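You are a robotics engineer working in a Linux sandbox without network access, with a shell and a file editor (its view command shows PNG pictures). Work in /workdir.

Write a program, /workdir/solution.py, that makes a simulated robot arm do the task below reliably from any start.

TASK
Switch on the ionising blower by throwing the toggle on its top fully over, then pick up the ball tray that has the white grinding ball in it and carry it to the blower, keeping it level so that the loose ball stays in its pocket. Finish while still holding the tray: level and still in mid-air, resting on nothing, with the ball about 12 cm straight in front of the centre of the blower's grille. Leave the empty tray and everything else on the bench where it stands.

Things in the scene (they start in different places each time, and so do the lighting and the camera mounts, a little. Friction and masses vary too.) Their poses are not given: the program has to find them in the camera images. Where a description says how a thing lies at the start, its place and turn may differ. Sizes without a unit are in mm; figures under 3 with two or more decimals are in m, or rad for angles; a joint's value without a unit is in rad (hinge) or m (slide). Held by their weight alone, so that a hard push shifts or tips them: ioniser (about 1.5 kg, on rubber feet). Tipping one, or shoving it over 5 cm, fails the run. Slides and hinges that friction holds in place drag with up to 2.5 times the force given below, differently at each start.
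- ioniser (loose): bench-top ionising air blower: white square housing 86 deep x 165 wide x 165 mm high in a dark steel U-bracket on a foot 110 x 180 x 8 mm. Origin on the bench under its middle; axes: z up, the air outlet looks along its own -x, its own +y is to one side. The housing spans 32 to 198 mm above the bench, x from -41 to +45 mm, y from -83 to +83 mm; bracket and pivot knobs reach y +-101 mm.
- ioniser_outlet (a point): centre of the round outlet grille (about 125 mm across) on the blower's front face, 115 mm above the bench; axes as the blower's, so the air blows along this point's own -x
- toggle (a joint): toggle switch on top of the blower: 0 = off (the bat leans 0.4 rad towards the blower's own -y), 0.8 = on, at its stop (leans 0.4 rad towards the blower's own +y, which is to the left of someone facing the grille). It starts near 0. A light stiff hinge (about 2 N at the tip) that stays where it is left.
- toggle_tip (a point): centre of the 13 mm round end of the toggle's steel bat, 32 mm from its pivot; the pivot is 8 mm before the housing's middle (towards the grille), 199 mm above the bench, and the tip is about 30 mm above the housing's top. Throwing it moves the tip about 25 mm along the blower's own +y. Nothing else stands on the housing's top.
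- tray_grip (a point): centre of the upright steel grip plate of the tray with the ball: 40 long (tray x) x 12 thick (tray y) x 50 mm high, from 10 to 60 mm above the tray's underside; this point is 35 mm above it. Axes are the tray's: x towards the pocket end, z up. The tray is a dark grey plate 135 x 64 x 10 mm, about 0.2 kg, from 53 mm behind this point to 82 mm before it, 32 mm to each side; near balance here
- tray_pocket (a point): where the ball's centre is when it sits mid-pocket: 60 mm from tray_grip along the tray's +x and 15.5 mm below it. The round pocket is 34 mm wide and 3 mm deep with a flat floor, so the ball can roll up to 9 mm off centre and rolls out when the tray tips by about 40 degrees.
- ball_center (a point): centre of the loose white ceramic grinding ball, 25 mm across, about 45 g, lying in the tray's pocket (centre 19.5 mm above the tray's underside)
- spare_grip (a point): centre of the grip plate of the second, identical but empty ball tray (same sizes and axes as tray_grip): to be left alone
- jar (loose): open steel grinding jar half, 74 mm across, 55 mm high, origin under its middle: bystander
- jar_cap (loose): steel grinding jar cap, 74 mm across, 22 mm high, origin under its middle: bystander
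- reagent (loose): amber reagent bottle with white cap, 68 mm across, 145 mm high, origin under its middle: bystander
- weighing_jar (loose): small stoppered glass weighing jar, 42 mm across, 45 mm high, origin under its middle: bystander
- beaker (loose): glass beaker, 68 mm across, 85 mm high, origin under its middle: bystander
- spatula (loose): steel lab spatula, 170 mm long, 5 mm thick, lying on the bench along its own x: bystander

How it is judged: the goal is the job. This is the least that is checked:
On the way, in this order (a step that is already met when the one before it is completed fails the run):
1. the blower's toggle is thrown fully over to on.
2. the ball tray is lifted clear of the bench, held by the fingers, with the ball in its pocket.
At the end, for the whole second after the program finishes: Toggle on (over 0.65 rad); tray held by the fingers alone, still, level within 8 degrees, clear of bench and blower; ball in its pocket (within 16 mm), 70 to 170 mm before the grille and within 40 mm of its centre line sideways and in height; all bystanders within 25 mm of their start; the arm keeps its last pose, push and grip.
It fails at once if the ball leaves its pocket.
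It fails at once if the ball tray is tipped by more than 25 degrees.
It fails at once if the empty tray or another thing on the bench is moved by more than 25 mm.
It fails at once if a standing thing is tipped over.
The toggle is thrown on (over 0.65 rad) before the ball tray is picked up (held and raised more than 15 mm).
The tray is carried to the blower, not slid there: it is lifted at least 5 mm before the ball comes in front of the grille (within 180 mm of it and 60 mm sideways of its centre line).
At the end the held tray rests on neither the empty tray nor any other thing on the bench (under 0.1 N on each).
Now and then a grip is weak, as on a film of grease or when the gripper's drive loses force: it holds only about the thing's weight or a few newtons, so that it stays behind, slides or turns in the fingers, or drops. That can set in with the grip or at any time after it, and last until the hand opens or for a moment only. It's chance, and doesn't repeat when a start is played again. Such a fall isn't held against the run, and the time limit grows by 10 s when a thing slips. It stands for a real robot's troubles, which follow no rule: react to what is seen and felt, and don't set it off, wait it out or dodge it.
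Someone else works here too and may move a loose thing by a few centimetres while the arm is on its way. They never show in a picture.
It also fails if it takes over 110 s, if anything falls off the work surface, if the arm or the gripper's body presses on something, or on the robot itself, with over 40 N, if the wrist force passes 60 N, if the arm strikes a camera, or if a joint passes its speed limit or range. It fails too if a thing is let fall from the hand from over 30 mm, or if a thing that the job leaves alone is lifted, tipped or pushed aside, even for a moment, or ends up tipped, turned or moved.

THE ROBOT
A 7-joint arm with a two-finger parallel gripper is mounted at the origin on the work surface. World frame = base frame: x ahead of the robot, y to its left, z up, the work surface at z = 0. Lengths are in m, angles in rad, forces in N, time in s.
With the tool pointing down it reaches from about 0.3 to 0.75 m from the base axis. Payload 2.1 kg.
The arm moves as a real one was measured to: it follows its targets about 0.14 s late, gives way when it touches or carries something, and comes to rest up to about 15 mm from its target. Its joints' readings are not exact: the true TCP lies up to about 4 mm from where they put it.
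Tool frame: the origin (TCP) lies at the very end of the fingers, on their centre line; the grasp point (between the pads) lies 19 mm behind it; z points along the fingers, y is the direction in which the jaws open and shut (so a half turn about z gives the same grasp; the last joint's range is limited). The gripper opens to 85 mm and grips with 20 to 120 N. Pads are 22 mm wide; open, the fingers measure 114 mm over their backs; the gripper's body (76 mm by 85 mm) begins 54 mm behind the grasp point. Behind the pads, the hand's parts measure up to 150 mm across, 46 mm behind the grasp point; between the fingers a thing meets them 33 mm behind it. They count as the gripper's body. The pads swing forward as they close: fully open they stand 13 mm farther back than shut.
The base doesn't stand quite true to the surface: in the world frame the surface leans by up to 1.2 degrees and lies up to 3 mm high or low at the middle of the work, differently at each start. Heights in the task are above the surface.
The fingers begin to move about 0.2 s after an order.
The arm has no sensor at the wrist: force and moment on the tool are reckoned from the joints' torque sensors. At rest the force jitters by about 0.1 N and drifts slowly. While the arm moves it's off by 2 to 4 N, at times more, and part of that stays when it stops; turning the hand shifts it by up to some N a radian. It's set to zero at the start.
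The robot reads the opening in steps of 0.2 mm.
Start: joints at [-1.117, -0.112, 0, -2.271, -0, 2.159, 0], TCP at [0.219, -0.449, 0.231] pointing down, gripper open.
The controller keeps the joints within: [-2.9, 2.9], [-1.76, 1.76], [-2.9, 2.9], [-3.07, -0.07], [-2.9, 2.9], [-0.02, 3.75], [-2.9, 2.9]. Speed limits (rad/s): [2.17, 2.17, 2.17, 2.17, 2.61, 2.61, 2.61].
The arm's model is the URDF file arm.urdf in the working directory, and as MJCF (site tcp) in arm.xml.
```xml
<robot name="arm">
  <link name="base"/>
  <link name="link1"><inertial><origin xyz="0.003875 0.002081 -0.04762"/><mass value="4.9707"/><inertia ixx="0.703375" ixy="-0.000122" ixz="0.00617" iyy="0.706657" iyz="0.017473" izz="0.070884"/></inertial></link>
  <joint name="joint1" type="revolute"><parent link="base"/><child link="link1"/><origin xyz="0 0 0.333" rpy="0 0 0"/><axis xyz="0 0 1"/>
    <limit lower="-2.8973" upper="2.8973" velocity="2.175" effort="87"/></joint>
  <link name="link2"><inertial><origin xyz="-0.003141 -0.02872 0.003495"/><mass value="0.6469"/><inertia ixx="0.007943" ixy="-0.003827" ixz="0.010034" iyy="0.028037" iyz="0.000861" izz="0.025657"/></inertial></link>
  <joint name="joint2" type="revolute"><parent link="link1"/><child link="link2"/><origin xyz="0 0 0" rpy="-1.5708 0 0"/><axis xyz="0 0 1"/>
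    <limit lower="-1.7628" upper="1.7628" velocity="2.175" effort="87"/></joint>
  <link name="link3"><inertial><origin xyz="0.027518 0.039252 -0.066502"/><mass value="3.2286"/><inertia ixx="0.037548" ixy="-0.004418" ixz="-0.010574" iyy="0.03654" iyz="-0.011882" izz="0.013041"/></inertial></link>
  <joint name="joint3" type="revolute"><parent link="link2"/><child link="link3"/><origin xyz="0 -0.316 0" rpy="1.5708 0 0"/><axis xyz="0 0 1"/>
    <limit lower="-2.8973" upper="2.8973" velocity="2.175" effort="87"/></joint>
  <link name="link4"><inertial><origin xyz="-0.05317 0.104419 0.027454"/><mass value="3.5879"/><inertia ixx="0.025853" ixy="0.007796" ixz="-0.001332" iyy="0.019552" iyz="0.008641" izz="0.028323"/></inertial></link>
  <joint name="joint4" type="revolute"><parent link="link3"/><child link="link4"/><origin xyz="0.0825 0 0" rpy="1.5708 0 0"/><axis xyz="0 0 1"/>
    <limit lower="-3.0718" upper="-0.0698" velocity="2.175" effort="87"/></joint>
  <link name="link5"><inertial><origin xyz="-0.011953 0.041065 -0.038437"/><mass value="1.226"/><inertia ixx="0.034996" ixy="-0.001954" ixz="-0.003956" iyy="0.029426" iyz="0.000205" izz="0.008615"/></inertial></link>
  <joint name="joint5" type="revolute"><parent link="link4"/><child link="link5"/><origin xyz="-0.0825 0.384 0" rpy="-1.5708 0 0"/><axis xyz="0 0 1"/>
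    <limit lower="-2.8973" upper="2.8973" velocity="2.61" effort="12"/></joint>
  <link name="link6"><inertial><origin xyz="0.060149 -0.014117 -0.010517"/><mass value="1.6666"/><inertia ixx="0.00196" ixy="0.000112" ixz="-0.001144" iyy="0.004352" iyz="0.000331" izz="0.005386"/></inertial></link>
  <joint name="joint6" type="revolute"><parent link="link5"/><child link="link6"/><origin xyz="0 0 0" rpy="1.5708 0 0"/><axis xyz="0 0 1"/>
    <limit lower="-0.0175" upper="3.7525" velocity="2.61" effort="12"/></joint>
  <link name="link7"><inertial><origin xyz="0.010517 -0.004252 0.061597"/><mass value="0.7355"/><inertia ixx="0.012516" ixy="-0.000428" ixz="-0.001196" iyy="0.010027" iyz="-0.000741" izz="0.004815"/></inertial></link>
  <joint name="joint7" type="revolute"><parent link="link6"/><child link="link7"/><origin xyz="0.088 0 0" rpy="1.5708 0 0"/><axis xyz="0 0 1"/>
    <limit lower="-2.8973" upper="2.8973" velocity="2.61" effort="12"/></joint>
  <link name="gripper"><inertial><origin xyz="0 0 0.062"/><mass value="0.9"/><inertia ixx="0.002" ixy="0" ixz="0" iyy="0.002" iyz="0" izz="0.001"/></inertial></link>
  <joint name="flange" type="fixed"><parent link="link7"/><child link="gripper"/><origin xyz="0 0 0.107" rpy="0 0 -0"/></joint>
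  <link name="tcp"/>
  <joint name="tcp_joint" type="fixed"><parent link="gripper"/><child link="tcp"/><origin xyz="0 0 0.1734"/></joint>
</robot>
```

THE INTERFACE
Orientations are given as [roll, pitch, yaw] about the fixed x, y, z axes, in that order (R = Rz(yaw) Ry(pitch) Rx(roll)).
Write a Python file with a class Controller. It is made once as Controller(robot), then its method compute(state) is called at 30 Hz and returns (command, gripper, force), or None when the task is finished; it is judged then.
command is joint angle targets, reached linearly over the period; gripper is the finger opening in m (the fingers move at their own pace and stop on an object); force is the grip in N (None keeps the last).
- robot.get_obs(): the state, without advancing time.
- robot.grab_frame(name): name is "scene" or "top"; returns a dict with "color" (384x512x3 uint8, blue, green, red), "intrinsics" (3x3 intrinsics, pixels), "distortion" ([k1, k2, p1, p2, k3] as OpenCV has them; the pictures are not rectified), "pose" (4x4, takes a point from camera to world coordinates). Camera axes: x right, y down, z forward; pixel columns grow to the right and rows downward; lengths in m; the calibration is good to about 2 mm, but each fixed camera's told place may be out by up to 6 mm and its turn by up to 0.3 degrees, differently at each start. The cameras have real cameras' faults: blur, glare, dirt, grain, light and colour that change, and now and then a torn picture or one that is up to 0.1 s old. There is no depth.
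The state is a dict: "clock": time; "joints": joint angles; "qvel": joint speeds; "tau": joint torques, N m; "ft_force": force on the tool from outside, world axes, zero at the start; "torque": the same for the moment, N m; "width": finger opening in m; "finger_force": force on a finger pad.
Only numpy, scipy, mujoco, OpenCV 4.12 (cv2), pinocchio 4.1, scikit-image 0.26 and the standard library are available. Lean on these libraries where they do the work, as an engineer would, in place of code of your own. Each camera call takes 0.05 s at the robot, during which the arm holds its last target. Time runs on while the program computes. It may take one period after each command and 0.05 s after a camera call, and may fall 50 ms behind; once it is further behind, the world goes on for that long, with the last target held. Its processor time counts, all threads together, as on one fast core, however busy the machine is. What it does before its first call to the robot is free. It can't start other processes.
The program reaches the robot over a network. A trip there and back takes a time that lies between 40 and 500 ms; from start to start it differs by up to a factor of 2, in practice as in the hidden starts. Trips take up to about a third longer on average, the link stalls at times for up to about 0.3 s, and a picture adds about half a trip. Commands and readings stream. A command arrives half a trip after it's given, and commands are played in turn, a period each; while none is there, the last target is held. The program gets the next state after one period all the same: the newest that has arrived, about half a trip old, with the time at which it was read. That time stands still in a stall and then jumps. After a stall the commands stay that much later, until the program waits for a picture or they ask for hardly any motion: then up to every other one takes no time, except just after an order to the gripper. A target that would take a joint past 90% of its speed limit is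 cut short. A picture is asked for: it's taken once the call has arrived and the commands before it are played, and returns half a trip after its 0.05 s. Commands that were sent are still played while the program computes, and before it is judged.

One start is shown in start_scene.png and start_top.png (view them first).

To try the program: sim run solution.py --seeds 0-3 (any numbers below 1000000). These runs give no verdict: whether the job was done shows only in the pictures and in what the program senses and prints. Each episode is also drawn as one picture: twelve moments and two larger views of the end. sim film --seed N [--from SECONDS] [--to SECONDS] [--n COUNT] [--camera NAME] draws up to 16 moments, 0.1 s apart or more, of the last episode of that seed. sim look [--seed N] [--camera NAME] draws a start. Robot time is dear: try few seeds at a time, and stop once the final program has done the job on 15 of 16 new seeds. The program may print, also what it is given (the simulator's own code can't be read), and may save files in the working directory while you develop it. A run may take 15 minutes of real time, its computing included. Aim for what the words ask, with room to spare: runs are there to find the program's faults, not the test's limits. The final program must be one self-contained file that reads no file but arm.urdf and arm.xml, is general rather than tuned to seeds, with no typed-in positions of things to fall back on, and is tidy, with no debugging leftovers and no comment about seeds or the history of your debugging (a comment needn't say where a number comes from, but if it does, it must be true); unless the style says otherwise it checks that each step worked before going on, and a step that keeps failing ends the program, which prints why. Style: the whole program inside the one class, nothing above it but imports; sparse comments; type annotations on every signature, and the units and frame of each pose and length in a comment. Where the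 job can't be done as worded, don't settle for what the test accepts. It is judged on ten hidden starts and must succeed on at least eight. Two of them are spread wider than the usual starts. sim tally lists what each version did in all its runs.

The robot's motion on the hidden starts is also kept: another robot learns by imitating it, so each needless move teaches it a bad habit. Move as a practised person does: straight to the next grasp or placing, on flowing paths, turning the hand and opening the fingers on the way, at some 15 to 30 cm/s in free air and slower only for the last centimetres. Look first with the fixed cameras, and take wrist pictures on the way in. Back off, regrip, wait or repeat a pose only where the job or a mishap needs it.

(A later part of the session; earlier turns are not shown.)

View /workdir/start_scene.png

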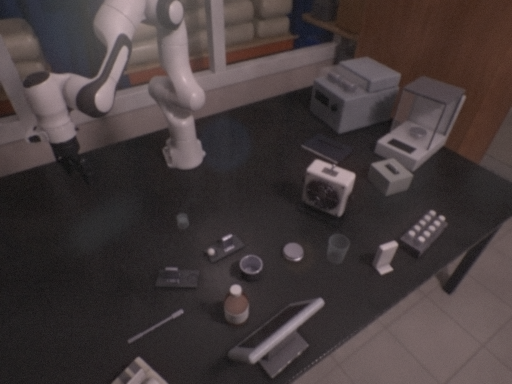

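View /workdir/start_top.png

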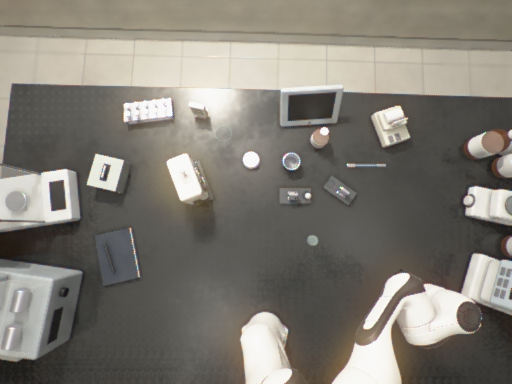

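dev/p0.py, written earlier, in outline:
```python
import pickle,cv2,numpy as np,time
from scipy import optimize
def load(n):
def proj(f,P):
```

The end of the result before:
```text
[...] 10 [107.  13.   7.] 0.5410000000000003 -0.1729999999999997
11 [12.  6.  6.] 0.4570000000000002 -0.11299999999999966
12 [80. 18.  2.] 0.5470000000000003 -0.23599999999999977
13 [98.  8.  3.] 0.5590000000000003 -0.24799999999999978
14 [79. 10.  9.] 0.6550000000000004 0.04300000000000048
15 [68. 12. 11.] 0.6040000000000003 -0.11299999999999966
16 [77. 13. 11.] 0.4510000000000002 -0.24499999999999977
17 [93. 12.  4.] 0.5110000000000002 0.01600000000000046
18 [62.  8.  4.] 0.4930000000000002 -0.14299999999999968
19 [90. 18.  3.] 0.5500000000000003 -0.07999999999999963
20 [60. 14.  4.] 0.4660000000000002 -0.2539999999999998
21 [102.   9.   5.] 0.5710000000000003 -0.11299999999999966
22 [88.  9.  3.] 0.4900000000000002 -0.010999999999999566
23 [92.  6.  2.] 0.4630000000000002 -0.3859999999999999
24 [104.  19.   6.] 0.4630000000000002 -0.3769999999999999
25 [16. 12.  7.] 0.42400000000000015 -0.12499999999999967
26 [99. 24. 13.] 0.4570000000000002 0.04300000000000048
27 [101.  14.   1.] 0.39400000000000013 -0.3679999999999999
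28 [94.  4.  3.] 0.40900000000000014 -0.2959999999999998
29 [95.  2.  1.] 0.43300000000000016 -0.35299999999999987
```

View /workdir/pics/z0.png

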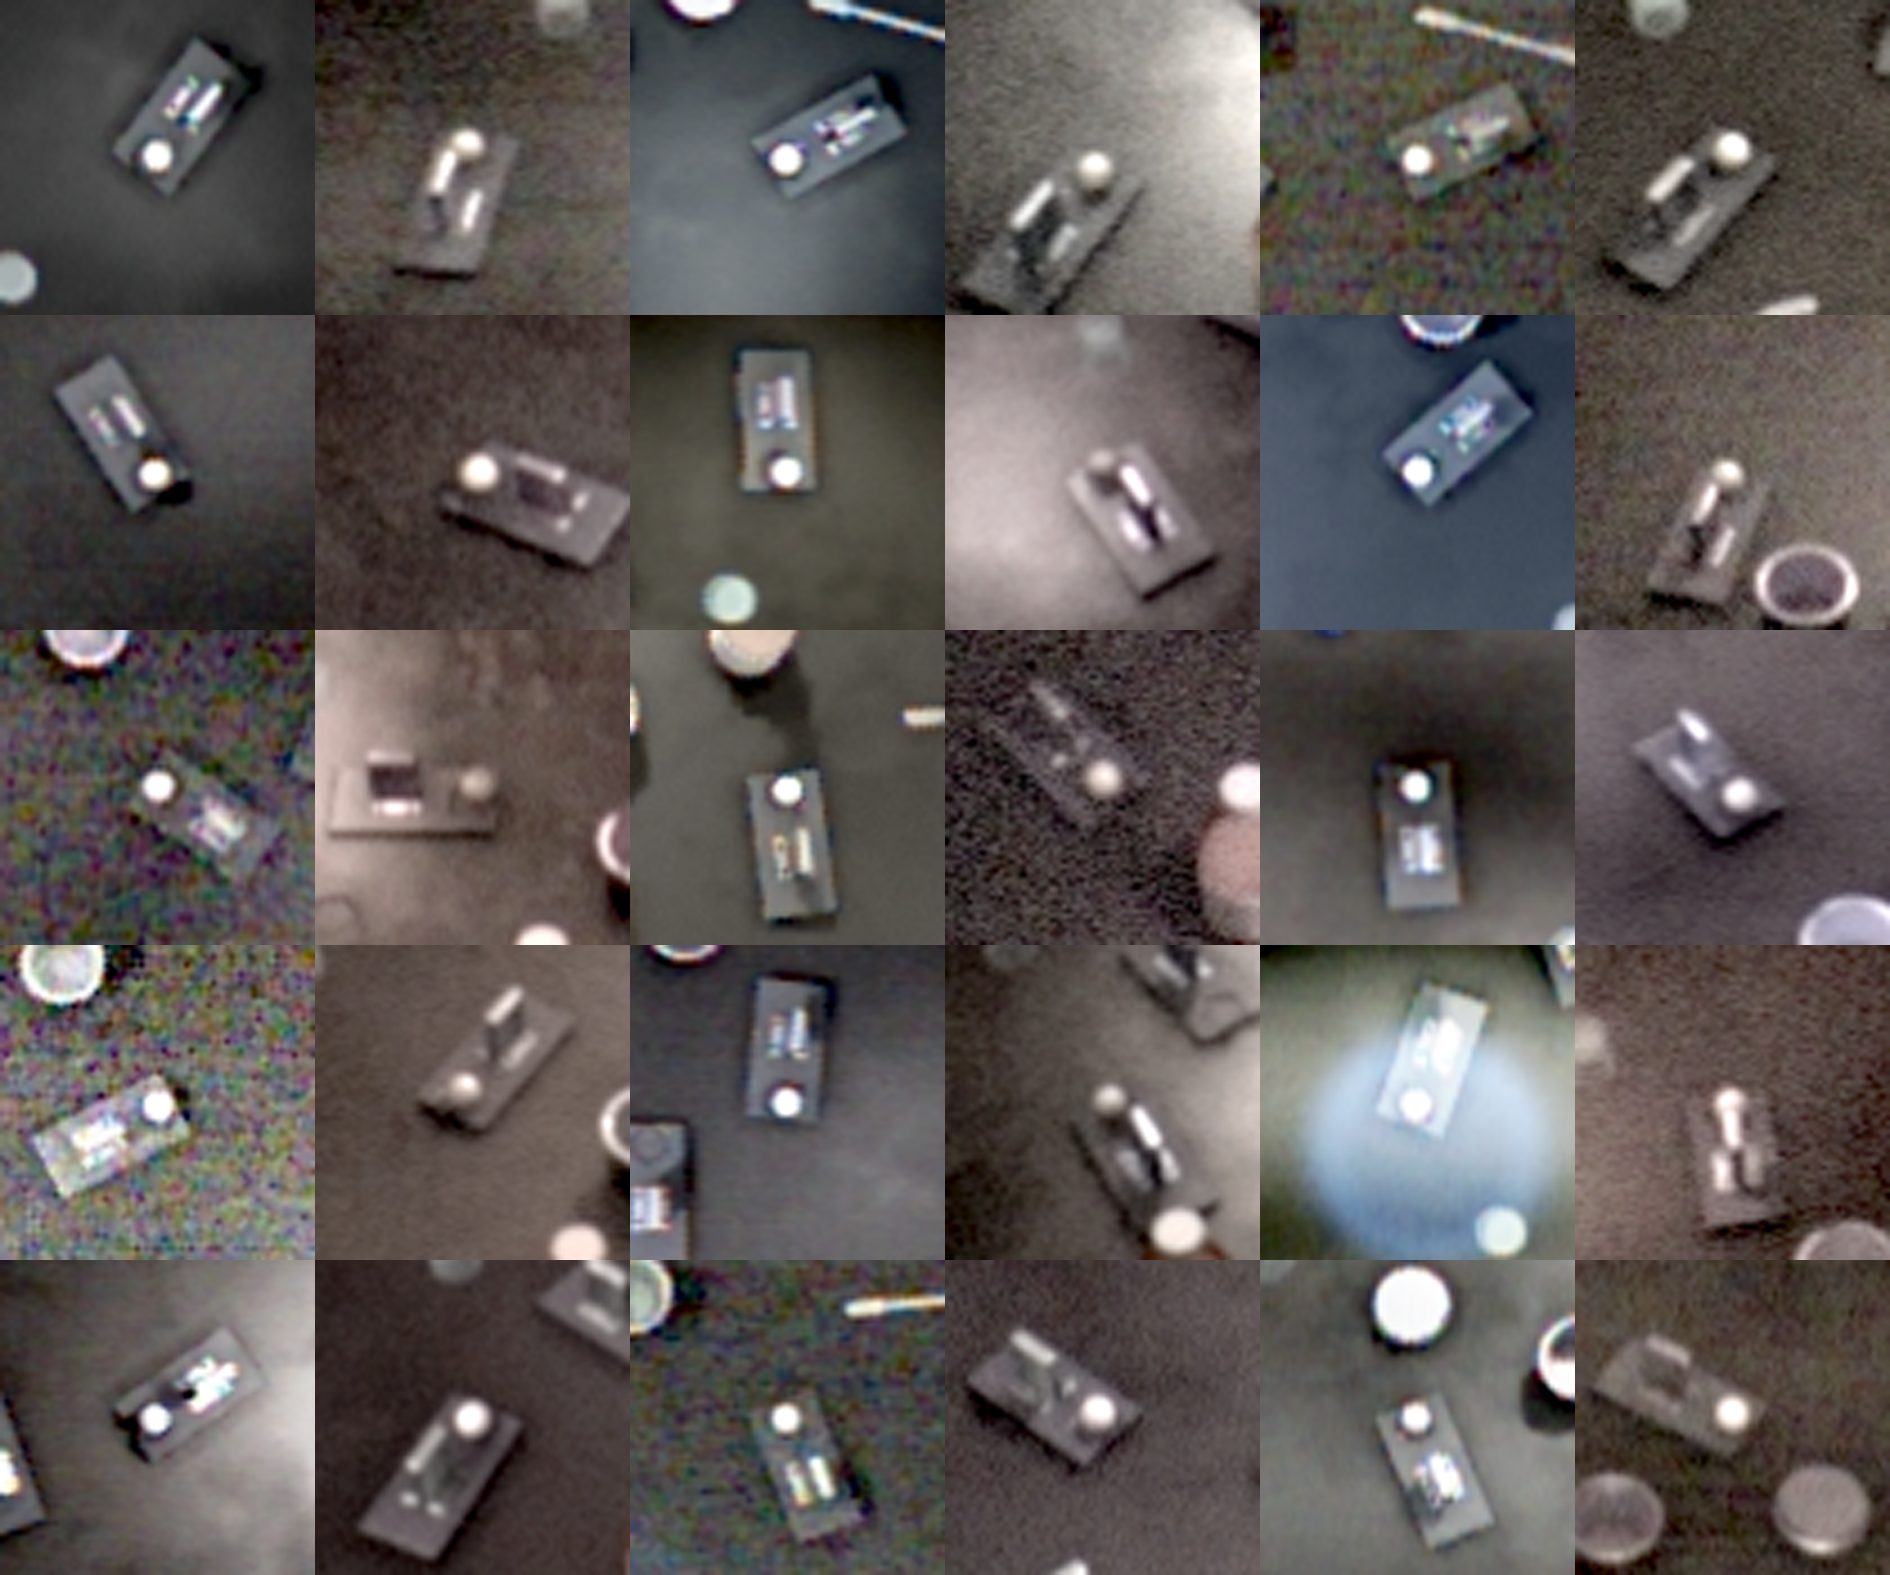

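```bash
cd /workdir; cat > dev/vis.py <<'E'
import itertools
import cv2
import numpy as np
from scipy import ndimage
class V:
    BALL = np.array([0.060, 0.0, 0.0195])
    GRIP = np.array([0.0, 0.0, 0.035])
    PIVOT = np.array([-0.008, 0.0, 0.199])
    def _prepare(self, view):
        grey = view["color"].astype(np.float32).mean(axis=2)
        view["grey"] = cv2.GaussianBlur(grey, (0, 0), 0.7)
        step = view["grey"][::3, 3::3] - view["grey"][::3, :-3:3]
        view["noise"] = 1.0 + 2.0 * float(np.median(np.abs(step)))
        view["eye"] = view["pose"][:3, 3]
        return view

    def _project(self, view, points):
        cam = (points - view["eye"]).astype(np.float32) @ view["pose"][:3, :3].astype(np.float32)
        x, y = cam[..., 0] / cam[..., 2], cam[..., 1] / cam[..., 2]
        k1, k2, p1, p2, k3 = map(float, view["distortion"])
        (fx, _, cx), (_, fy, cy) = view["intrinsics"][:2].tolist()
        r = x * x + y * y
        gain = 1 + r * (k1 + r * (k2 + r * k3)) + 2 * (p1 * y + p2 * x)
        return np.stack([fx * (x * gain + p2 * r) + cx, fy * (y * gain + p1 * r) + cy], axis=-1)

    def _sample(self, view, points):
        return cv2.remap(view["grey"], self._project(view, points), None, cv2.INTER_LINEAR, borderMode=cv2.BORDER_REPLICATE)

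    def _place(self, poses, points):
        poses = np.asarray(poses)[..., None, :]
        c, s = np.cos(poses[..., 3]), np.sin(poses[..., 3])
        x, y, z = np.atleast_2d(points).T
        return np.stack([c * x - s * y, s * x + c * y, z + 0 * c], axis=-1) + poses[..., :3]

    def _rot(self, yaw):
        c, s = np.cos(yaw), np.sin(yaw)
        return np.array([[c, -s, 0], [s, c, 0], [0, 0, 1]])

    def _ring(self, centre, u, v, radius, count):
        a = np.arange(count)[:, None] * 2 * np.pi / count
        out = np.cos(a) * u + np.sin(a) * v
        return centre + radius * out, out

    def _rectangle(self, x0, x1, half, z, nx, ny):
        xs, ys = np.linspace(x0, x1, nx + 2)[1:-1], np.linspace(-half, half, ny + 2)[1:-1]
        rows = [(x, s * half, z, 0, s, 0) for s in (-1, 1) for x in xs]
        rows += [(x, y, z, s, 0, 0) for x, s in ((x0, -1), (x1, 1)) for y in ys]
        return np.array(rows)[:, :3], np.array(rows)[:, 3:]

    def _tray_edges(self, eye):
        sight = (eye - self.BALL) / np.linalg.norm(eye - self.BALL)
        u = np.cross(sight, [0.0, 1.0, 0.0]); u /= np.linalg.norm(u)
        return [(*self._rectangle(-0.053, 0.082, 0.032, 0.010, 16, 8), 2.0),
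                (*self._rectangle(-0.020, 0.020, 0.006, 0.060, 6, 1), 0.7),
                (*self._ring(self.BALL, u, np.cross(sight, u), 0.0125, 12), 0.7)]

    def _blower_edges(self, eye):
        centre, half, fillet = np.array([0.002, 0.0, 0.115]), np.array([0.043, 0.083, 0.083]), 0.008
        axes = np.eye(3)
        points, normals = [], []
        for (i, j), si, sj in itertools.product(((0, 1), (0, 2), (1, 2)), (-1, 1), (-1, 1)):
            k = 3 - i - j
            middle = centre + (half - fillet) * (si * axes[i] + sj * axes[j])
            sight = eye - middle
            if (si * sight[i] > 0) != (sj * sight[j] > 0):
                out = np.cross(axes[k], sight)
                out *= np.sign(out @ (middle - centre)) / np.linalg.norm(out)
                for t in np.arange(-half[k] + 0.015, half[k] - 0.012, 0.008):
                    points.append(middle + t * axes[k] + fillet * out)
                    normals.append(out)
        rim, out = self._ring(np.array([-0.041, 0.0, 0.115]), axes[1], axes[2], self.RG, 32)
        return [(np.array(points), np.array(normals), 2.0), (rim, -out, 1.0)]
    RG=0.066

    def _model(self, view, edges, pose):
        eye = (view["eye"] - pose[:3]) @ self._rot(pose[3])
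        parts = edges(eye)
        points, normals = (np.vstack([p[i] for p in parts]) for i in (0, 1))
        weights = np.zeros((len(points), len(parts)), np.float32)
        row = 0
        for i, part in enumerate(parts):
            weights[row:row + len(part[0]), i] = part[2] / len(part[0])
            row += len(part[0])
        sight = eye / np.linalg.norm(eye)
        seen = np.sqrt(np.maximum(1 - (normals @ sight) ** 2, 0.25))
        step = normals * (0.004 / seen)[:, None]
        return np.vstack([points - step, points + step]), weights

    def _contrast(self, view, model, poses):
        inside, outside = np.split(self._sample(view, self._place(poses, model[0])), 2, axis=1)
        return np.arcsinh((inside - outside) / view["noise"]) @ model[1]

    def _grid(self, pose, reach, step, turn, dturn):
        xy = np.arange(-round(reach / step), round(reach / step) + 1) * step
        yaw = np.arange(-round(turn / dturn), round(turn / dturn) + 1) * dturn
        return pose + np.stack(np.meshgrid(xy, xy, [0.0], yaw), axis=-1).reshape(-1, 4)

    def _fit(self, view, edges, pose, reach, turn):
        model = self._model(view, edges, pose)
        for args in ((reach, 0.004, turn, 0.08), (0.004, 0.002, 0.06, 0.03), (0.0014, 0.0007, 0.02, 0.01)):
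            poses = self._grid(pose, *args)
            parts = self._contrast(view, model, poses)
            best = parts.sum(axis=1).argmax()
            pose = poses[best]
        return pose, parts[best]

    def _plan_view(self, view, z, step):
        x, y = np.meshgrid(np.arange(0.1, 0.9, step), np.arange(-0.8, 0.8, step))
        points = np.stack([x, y, np.full_like(x, z)], axis=-1)
        return self._sample(view, points), points

    def _peaks(self, response, points, count):
        radius = np.hypot(points[..., 0], points[..., 1])
        peak = (response == cv2.dilate(response, np.ones((9, 9), np.uint8))) & (radius > 0.25) & (radius < 0.82)
        index = np.flatnonzero(peak)
        return index[np.argsort(-response.flat[index])[:count]]

    def _blower_guesses(self, top):
        plan, points = self._plan_view(top, 0.198, 0.006)
        u, v = np.meshgrid(*2 * [np.arange(-19, 20) * 0.006])
        yaws = np.arange(0, np.pi, np.pi / 24)
        responses = []
        for yaw in yaws:
            c, s = np.cos(yaw), np.sin(yaw)
            gap = np.maximum(abs(c * u + s * v) - 0.043, abs(c * v - s * u) - 0.083)
            inner, outer = gap < 0, (gap > 0) & (gap < 0.014)
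            responses.append(cv2.filter2D(plan, -1, (inner / inner.sum() - outer / outer.sum()).astype(np.float32)))
        responses = np.array(responses).reshape(len(yaws), -1)
        guesses = []
        for i in self._peaks(responses.max(axis=0).reshape(plan.shape), points, 4):
            x, y, _ = points.reshape(-1, 3)[i]
            yaw = yaws[responses[:, i].argmax()]
            if np.cos(yaw) * (x - top["eye"][0]) + np.sin(yaw) * (y - top["eye"][1]) < 0:
                yaw -= np.pi
            guesses.append(np.array([x, y, 0.0, yaw]))
        return guesses

    def _tray_guesses(self, top):
        plan, points = self._plan_view(top, self.BALL[2], 0.003)
        radius = np.hypot(*np.mgrid[-7:8, -7:8])
        blob = cv2.erode(plan, np.uint8(radius < 2.1)) - cv2.dilate(cv2.GaussianBlur(plan,(0,0),1), np.uint8(abs(radius - 6.3) < 0.5))
        yaws = np.arange(-np.pi, np.pi, 0.07)
        guesses = []
        for i in self._peaks(blob, points, 12):
            x, y, _ = points.reshape(-1, 3)[i]
            poses = np.stack([x - self.BALL[0] * np.cos(yaws), y - self.BALL[0] * np.sin(yaws), 0 * yaws, yaws], axis=1)
            model = self._model(top, self._tray_edges, poses[0])
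            score = self._contrast(top, model, poses).sum(axis=1)
            guesses.append((score.max(), poses[score.argmax()]))
        return [pose for _, pose in sorted(guesses, key=lambda g: -g[0])[:3]]

    def _triangulate(self, views, poses, point):
        normal, target = np.diag([0, 0, 1.0]), np.array([0, 0, point[2]])
        for view, pose in zip(views, poses):
            seen = self._place(pose, point)[0]
            ray = (seen - view["eye"]) / np.linalg.norm(seen - view["eye"])
            across = np.eye(3) - np.outer(ray, ray)
            normal, target = normal + across, target + across @ seen
        return np.linalg.solve(normal, target)
E
cat > dev/p2.py <<'E'
import sys; sys.path.insert(0,'dev')
from p0 import load,time,cv2,np
from vis import V
np.set_printoptions(precision=1,suppress=True,linewidth=200)
v=V()
def tile(view,edges,pose,h,z):
    c=v._project(view,pose[:3]+[0,0,z]); im=cv2.getRectSubPix(view['color'].astype(np.float32),(h,h),tuple(map(float,c)))
    im=np.clip((im-np.percentile(im,.5))/(np.percentile(im,99.7)-np.percentile(im,.5)),0,1); s=300/h
    im=cv2.resize((255*im**0.7).astype(np.uint8),(300,300),interpolation=cv2.INTER_CUBIC)
    a,b=np.split(v._model(view,edges,pose)[0],2)
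    for p in v._project(view,v._place(pose,(a+b)/2)): cv2.circle(im,tuple(np.round((p-c)*s+149.5).astype(int)),1,(0,0,255),-1)
    return im
for kind in ('blower','tray'):
  edges=getattr(v,f'_{kind}_edges'); rows=[]; D=[]
  for n in range(30):
    F=load(n); t0=time.process_time()
    top,sc=v._prepare(F['top'][0]),v._prepare(F['scene'][0]); R=[]
    for g in getattr(v,f'_{kind}_guesses')(top):
        a,sa=v._fit(top,edges,g,0.012,0.16); b,sb=v._fit(sc,edges,a,0.024,0.08); R.append((sa.sum()+sb.sum(),a,b,sa,sb))
    R.sort(key=lambda r:-r[0]); s,a,b,sa,sb=R[0]; dt=time.process_time()-t0
    a2,_=v._fit(v._prepare(F['top'][1]),edges,a,.012,.16); b2,_=v._fit(v._prepare(F['scene'][1]),edges,b,.012,.16)
    D.append((b-a)*[1e3,1e3,0,57.3])
    print(n,kind,a*[1e3,1e3,0,57.3],'sc-top',D[-1],sa,sb,'2nd %.1f %.1f'%(s,R[1][0]),'rep',((a2-a)*[1e3,1e3,0,57.3])[[0,1,3]],((b2-b)*[1e3,1e3,0,57.3])[[0,1,3]],'%.2fs'%dt)
    h,z=(80,.115) if kind=='blower' else (56,.02)
    rows.append(np.hstack([tile(top,edges,a,h,z),tile(sc,edges,b,h,z)]))
  print(np.mean(D,0),np.std(D,0))
  for k in (0,15): cv2.imwrite(f'pics/{kind}{k}.png',np.vstack([np.hstack(rows[k+i:k+i+3]) for i in range(0,15,3)]))
E
python dev/p2.py
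```

View /workdir/pics/blower0.png

View /workdir/pics/tray0.png

```text
0 blower [464.  230.    0.   80.2] sc-top [-29.4  10.7   0.    5.7] [5.7 1.4] [1.5 1.5] 2nd 10.1 5.2 rep [0. 0. 0.] [ 2.7 -0.7 -0.6] 0.13s
1 blower [435.3 459.3   0.  114.8] sc-top [  0.7 -10.7   0.    5.7] [6.3 2.1] [2.9 1.5] 2nd 12.8 3.7 rep [0. 0. 0.] [-0.7  0.7 -0.6] 0.12s
2 blower [516.7 404.7   0.   83.7] sc-top [-16.6   7.3   0.    1.7] [3.4 1.2] [4.5 2. ] 2nd 11.0 3.6 rep [-0.7  0.   0.6] [ 0.7 -0.7  0.6] 0.11s
3 blower [415.3 344.7   0.  101.6] sc-top [ 2.  -2.   0.   2.3] [5.5 1.4] [4.9 2. ] 2nd 13.9 4.9 rep [0. 0. 0.] [ 0.   0.  -0.6] 0.11s
4 blower [450.  398.7   0.   83.7] sc-top [-13.3   9.3   0.    1.1] [7.2 2.5] [4.1 1.9] 2nd 15.7 3.4 rep [0. 0. 0.] [0. 0. 0.] 0.12s
5 blower [587.3 359.3   0.   90.6] sc-top [-16.7   2.7   0.    3.4] [6.3 1.4] [1.6 1.6] 2nd 10.9 4.0 rep [0. 0. 0.] [0. 0. 0.] 0.11s
6 blower [451.3 422.7   0.   95.2] sc-top [-2.7  6.   0.   1.1] [5.4 1.2] [4.1 1.9] 2nd 12.5 3.1 rep [ 0.7 -0.7 -0.6] [ 1.3 -1.3  0. ] 0.12s
7 blower [546.  265.3   0.   88.3] sc-top [-9.3 11.3  0.   4. ] [6.  1.5] [3.6 1.2] 2nd 12.3 4.5 rep [0. 0. 0.] [-0.7  0.  -1.1] 0.12s
8 blower [390.  346.7   0.  110.2] sc-top [10.7 -4.7  0.  -1.1] [7.  1.8] [4.4 2.4] 2nd 15.5 4.2 rep [0. 0. 0.] [ 0.   0.  -0.6] 0.12s
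9 blower [492.  396.    0.  106.7] sc-top [-25.3  -4.7   0.    9.2] [3.1 1.3] [2.7 1.6] 2nd 8.6 2.9 rep [-1.4  0.   0. ] [0.6 0.7 3.4] 0.13s
10 blower [616.  350.6   0.   85.9] sc-top [-2.   8.7  0.   3.4] [6.6 1.6] [2.5 1.6] 2nd 12.4 4.4 rep [0. 0. 0.] [ 0.  -0.7  0.6] 0.12s
11 blower [546.  370.    0.   81.9] sc-top [ 6.  -6.7  0.  -0.6] [7.3 1.8] [4.  1.9] 2nd 15.0 3.3 rep [0.7 0.  0.6] [ 0.7 -0.7  0. ] 0.12s
12 blower [432.  314.    0.   87.7] sc-top [ 10.7 -10.7   0.   -0.6] [7.4 1.8] [5.5 2.7] 2nd 17.4 3.5 rep [0. 0. 0.] [0. 0. 0.] 0.13s
13 blower [471.3 402.    0.   88.3] sc-top [ -8.  -14.7   0.    4. ] [2.3 1. ] [3.8 1.9] 2nd 9.0 3.1 rep [0.7 0.  0. ] [0.  0.  0.6] 0.12s
14 blower [430.7 282.    0.  111.9] sc-top [-1.3 -1.3  0.   2.9] [7.  1.8] [5.  2.6] 2nd 16.4 4.3 rep [0.  0.  1.1] [0.7 0.  0. ] 0.11s
15 blower [614.7 349.3   0.   80.8] sc-top [-2.   2.   0.   1.1] [6.4 2.2] [4.6 2. ] 2nd 15.2 4.1 rep [0. 0. 0.] [0.  0.  0.6] 0.11s
16 blower [555.3 305.3   0.   92.9] sc-top [6.  9.3 0.  0.6] [6.1 1.6] [4.3 2.4] 2nd 14.4 4.3 rep [0. 0. 0.] [0. 0. 0.] 0.12s
17 blower [622. 300.   0.  94.] sc-top [-4.  -4.7  0.   4.6] [6.9 1.5] [1.7 1.8] 2nd 12.0 4.3 rep [0.  0.7 0. ] [-0.7  0.   0. ] 0.11s
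18 blower [441.3 263.3   0.   84.8] sc-top [ 3.3  4.   0.  -1.1] [6.3 1.4] [3.3 1.2] 2nd 12.2 3.4 rep [0. 0. 0.] [ 0.7 -0.7  0. ] 0.10s
19 blower [488.7 380.    0.   83.1] sc-top [-13.3   2.    0.    0.6] [7.1 2.2] [5.1 2.6] 2nd 17.1 3.8 rep [0. 0. 0.] [-0.7  0.   0. ] 0.11s
20 blower [442.7 362.    0.   99.2] sc-top [11.4 -2.7  0.   1.1] [6.6 1.6] [2.9 1.6] 2nd 12.7 3.0 rep [0. 0. 0.] [-1.3  0.   0. ] 0.10s
21 blower [570.7 321.3   0.   81.9] sc-top [-13.4  -0.6   0.    3.4] [5.7 1.4] [2.9 0.9] 2nd 10.9 4.2 rep [0. 0. 0.] [ 0.7 -2.   0.6] 0.11s
22 blower [602.  324.    0.   96.4] sc-top [-2.   7.3  0.   8.6] [3.6 1.6] [4.8 2. ] 2nd 12.0 5.1 rep [0.  0.  0.6] [ 0.7  0.  -0.6] 0.11s
23 blower [425.3 257.3   0.   84.2] sc-top [-4.   7.3  0.   0.6] [6.9 1.4] [4.7 1.6] 2nd 14.5 4.6 rep [0. 0. 0.] [ 0.7  0.  -0.6] 0.12s
24 blower [418.  440.    0.  108.4] sc-top [  8.7 -10.7   0.   -6.9] [3.5 2. ] [3.7 1.6] 2nd 10.9 4.5 rep [ 12.   -5.3 -12. ] [ 0.7 -0.7 -0.6] 0.11s
25 blower [452.  277.3   0.   94.6] sc-top [ 7.3 -2.   0.  -1.1] [5.4 1.4] [3.9 1.7] 2nd 12.3 4.0 rep [-0.7  0.   1.1] [ 0.   0.  -0.6] 0.11s
26 blower [500.  349.3   0.  106.2] sc-top [6.6 0.  0.  2.3] [7.1 1.5] [3.3 1.8] 2nd 13.7 4.0 rep [0.7 0.  0. ] [-0.7  0.   0.6] 0.11s
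27 blower [520.  433.4   0.   91.7] sc-top [-5.3  9.3  0.   1.7] [7.2 2.3] [5.9 2.4] 2nd 17.8 6.0 rep [0. 0. 0.] [-0.7  0.7  0. ] 0.11s
28 blower [566.  386.7   0.   81.4] sc-top [0.  4.  0.  1.1] [7.1 2.2] [5.8 2.5] 2nd 17.7 4.2 rep [0. 0. 0.] [ 0.   0.  -0.6] 0.12s
29 blower [392.  447.3   0.   90. ] sc-top [18.  -9.3  0.   1.1] [6.  2.2] [4.7 1.8] 2nd 14.7 4.9 rep [0. 0. 0.] [-0.7  0.   0. ] 0.10s
[-2.6  0.5  0.   2. ] [10.9  7.3  0.   3. ]
0 tray [ 466.4 -310.2    0.   142.6] sc-top [-14.    4.    0.   -0.6] [3.9 2.5 2.7] [3.3 2.1 1.6] 2nd 16.1 7.8 rep [0. 0. 0.] [-0.7  0.  -0.6] 0.04s
1 tray [ 613.7 -316.3    0.   117.9] sc-top [ 8.  -8.   0.   0.6] [4.2 2.1 2.4] [3.1 1.9 1.6] 2nd 15.2 7.3 rep [0.  0.7 0. ] [0. 0. 0.] 0.04s
2 tray [ 574.  -322.9    0.   115.1] sc-top [-2.7  4.   0.   2.3] [3.2 1.5 2.2] [3.7 2.  2.1] 2nd 14.7 6.6 rep [0.  0.  0.6] [-0.7  0.  -1.1] 0.05s
3 tray [ 535.5 -348.4    0.  -146.8] sc-top [6.  2.  0.  0.6] [4.2 2.2 2.6] [4.3 1.9 2.2] 2nd 17.3 9.5 rep [0.  0.  0.6] [0. 0. 0.] 0.04s
4 tray [ 537.7 -255.3    0.  -176. ] sc-top [-8.   2.   0.  -2.3] [5.  2.2 2.6] [3.4 2.2 0.4] 2nd 15.9 10.1 rep [0.  0.7 0. ] [0. 0. 0.] 0.04s
5 tray [ 543.1 -104.     0.   131.1] sc-top [ 1.3 -2.   0.   1.7] [5.5 2.2 2.5] [3.  1.8 1.2] 2nd 16.2 10.2 rep [0. 0. 0.] [0. 0. 0.] 0.04s
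6 tray [ 487.  -182.8    0.    56.1] sc-top [2.  4.7 0.  2.3] [2.7 1.5 2. ] [2.1 1.5 1.6] 2nd 11.4 8.3 rep [0. 0. 0.] [ 0.   0.  -0.6] 0.05s
7 tray [ 546.7 -243.6    0.     6.8] sc-top [-2.6  2.7  0.   1.1] [5.1 2.3 2.7] [2.3 1.3 1.8] 2nd 15.6 7.8 rep [-0.7  0.   0. ] [-0.7  0.   1.7] 0.04s
8 tray [434.5 -86.    0.    6.2] sc-top [ 9.3 -2.   0.   0. ] [4.2 2.2 2.7] [3.6 2.  2.1] 2nd 16.8 8.8 rep [0. 0. 0.] [0. 0. 0.] 0.04s
9 tray [523.1 -75.9   0.  -64.3] sc-top [-11.3   2.    0.    0. ] [4.3 1.2 1.7] [3.7 2.1 2. ] 2nd 15.1 9.0 rep [0. 0. 0.] [0. 0. 0.] 0.04s
10 tray [ 603.6 -174.9    0.   175.8] sc-top [1.3 4.7 0.  2.9] [3.7 2.  2.4] [0.6 2.2 1.5] 2nd 12.4 8.0 rep [0. 0. 0.] [0. 0. 0.] 0.04s
11 tray [ 511.4 -134.6    0.   158.6] sc-top [ 2.  -4.7  0.   0.6] [4.5 0.9 1.5] [2.8 1.9 1.7] 2nd 13.4 8.7 rep [0. 0. 0.] [0.7 0.  0. ] 0.04s
12 tray [ 579.3 -281.3    0.   125.4] sc-top [ 4.  -4.7  0.  -0.6] [2.4 1.5 2.5] [4.9 2.1 2.6] 2nd 16.0 11.8 rep [0. 0. 0.] [0. 0. 0.] 0.04s
13 tray [ 501.1 -269.2    0.    20. ] sc-top [-4.7 -4.   0.   1.1] [3.  2.1 2.2] [4.1 1.9 2.1] 2nd 15.5 7.6 rep [ 0.  -0.7  1.1] [0. 0. 0.] 0.05s
14 tray [597.5  20.    0.   24. ] sc-top [-2.7  0.   0.  -0.6] [4.8 2.  2.5] [2.7 1.6 2.2] 2nd 15.8 9.9 rep [-0.7  0.   0. ] [0.  0.  0.6] 0.04s
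15 tray [566.5 -58.2   0.  -55.1] sc-top [ 3.3 -4.   0.   0. ] [4.2 2.1 2.1] [2.3 1.4 1.8] 2nd 14.0 11.1 rep [0. 0. 0.] [ 0.   0.7 -0.6] 0.04s
16 tray [ 512.5 -249.4    0.   170.1] sc-top [ 2.7 12.   0.  -0.6] [1.9 2.  2. ] [3.  0.9 1.8] 2nd 11.6 9.0 rep [0. 0. 0.] [ 0.7 -0.7  0. ] 0.05s
17 tray [459.  -22.    0.   32.6] sc-top [11.3 -8.7  0.   3.4] [5.3 2.3 2.6] [1.7 1.5 1.5] 2nd 14.9 10.3 rep [0. 0. 0.] [0.7 0.  0. ] 0.04s
18 tray [471.5 -80.3   0.  -72.9] sc-top [0.7 0.  0.  4.6] [4.7 1.5 2.2] [0.9 1.3 1.1] 2nd 11.8 8.1 rep [0. 0. 0.] [-0.7  1.4 -0.6] 0.04s
19 tray [ 553.3 -139.6    0.    94.5] sc-top [-9.3 -4.   0.   1.1] [4.6 2.1 2.7] [3.4 1.7 2.3] 2nd 16.8 8.2 rep [0. 0. 0.] [0. 0. 0.] 0.04s
20 tray [ 421.8 -212.     0.   -39.1] sc-top [ 0.7  6.7  0.  -2.3] [3.4 2.1 2.3] [1.4 1.  1.4] 2nd 11.6 6.9 rep [0. 0. 0.] [ 0.   0.  -0.6] 0.04s
21 tray [ 514.2 -132.7    0.    18.2] sc-top [-12.   -2.    0.   -0.6] [5.  2.4 2.7] [1.6 0.9 1.6] 2nd 14.2 6.6 rep [0. 0. 0.] [ 1.3  0.7 -0.6] 0.04s
22 tray [ 536.6   25.7    0.  -141. ] sc-top [-2.7  4.7  0.  -0.6] [5.  2.2 2.7] [3.1 2.1 2.2] 2nd 17.4 8.9 rep [0. 0. 0.] [0. 0. 0.] 0.04s
23 tray [ 450.3 -325.     0.   -78.6] sc-top [-3.3 11.3  0.  -2.9] [4.9 2.3 2.8] [2.3 1.7 2.2] 2nd 16.3 7.9 rep [0. 0. 0.] [-1.3  0.7  1.7] 0.04s
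24 tray [ 519.6 -372.8    0.  -178.9] sc-top [  8.  -13.3   0.   -0.6] [4.7 2.6 2.8] [3.4 1.5 1.9] 2nd 16.9 9.2 rep [0. 0. 0.] [ 0.7 -0.7 -0.6] 0.04s
25 tray [ 516.3 -427.6    0.  -109.5] sc-top [ 2.7 -3.3  0.  -2.9] [4.2 2.2 2.2] [1.8 1.6 1.8] 2nd 13.8 7.8 rep [0. 0. 0.] [0.  0.7 0.6] 0.04s
26 tray [421.3  -4.7   0.   54.9] sc-top [11.3  0.   0.   2.3] [4.7 2.2 2.8] [2.3 1.5 1.7] 2nd 15.0 10.3 rep [ 0.  -0.7  0. ] [0.  0.  0.6] 0.04s
27 tray [ 454.6 -372.5    0.   174.7] sc-top [ 5.4  5.3  0.  -0.6] [5.2 2.4 2.8] [4.2 1.6 2.2] 2nd 18.4 11.9 rep [0. 0. 0.] [-0.7  0.   0. ] 0.04s
28 tray [ 443.1 -246.6    0.  -130.2] sc-top [0.7 1.3 0.  0. ] [4.6 2.5 2.6] [2.8 2.  2.5] 2nd 17.0 9.5 rep [0.  0.  0.6] [ 0.   0.  -0.6] 0.05s
29 tray [ 371.9 -335.6    0.   -16.1] sc-top [-2.  -0.7  0.   0.6] [5.1 2.7 2.6] [2.7 1.4 2.2] 2nd 16.6 10.9 rep [0. 0. 0.] [-0.7  0.   0. ] 0.04s
[0.2 0.2 0.  0.3] [6.5 5.5 0.  1.7]
```

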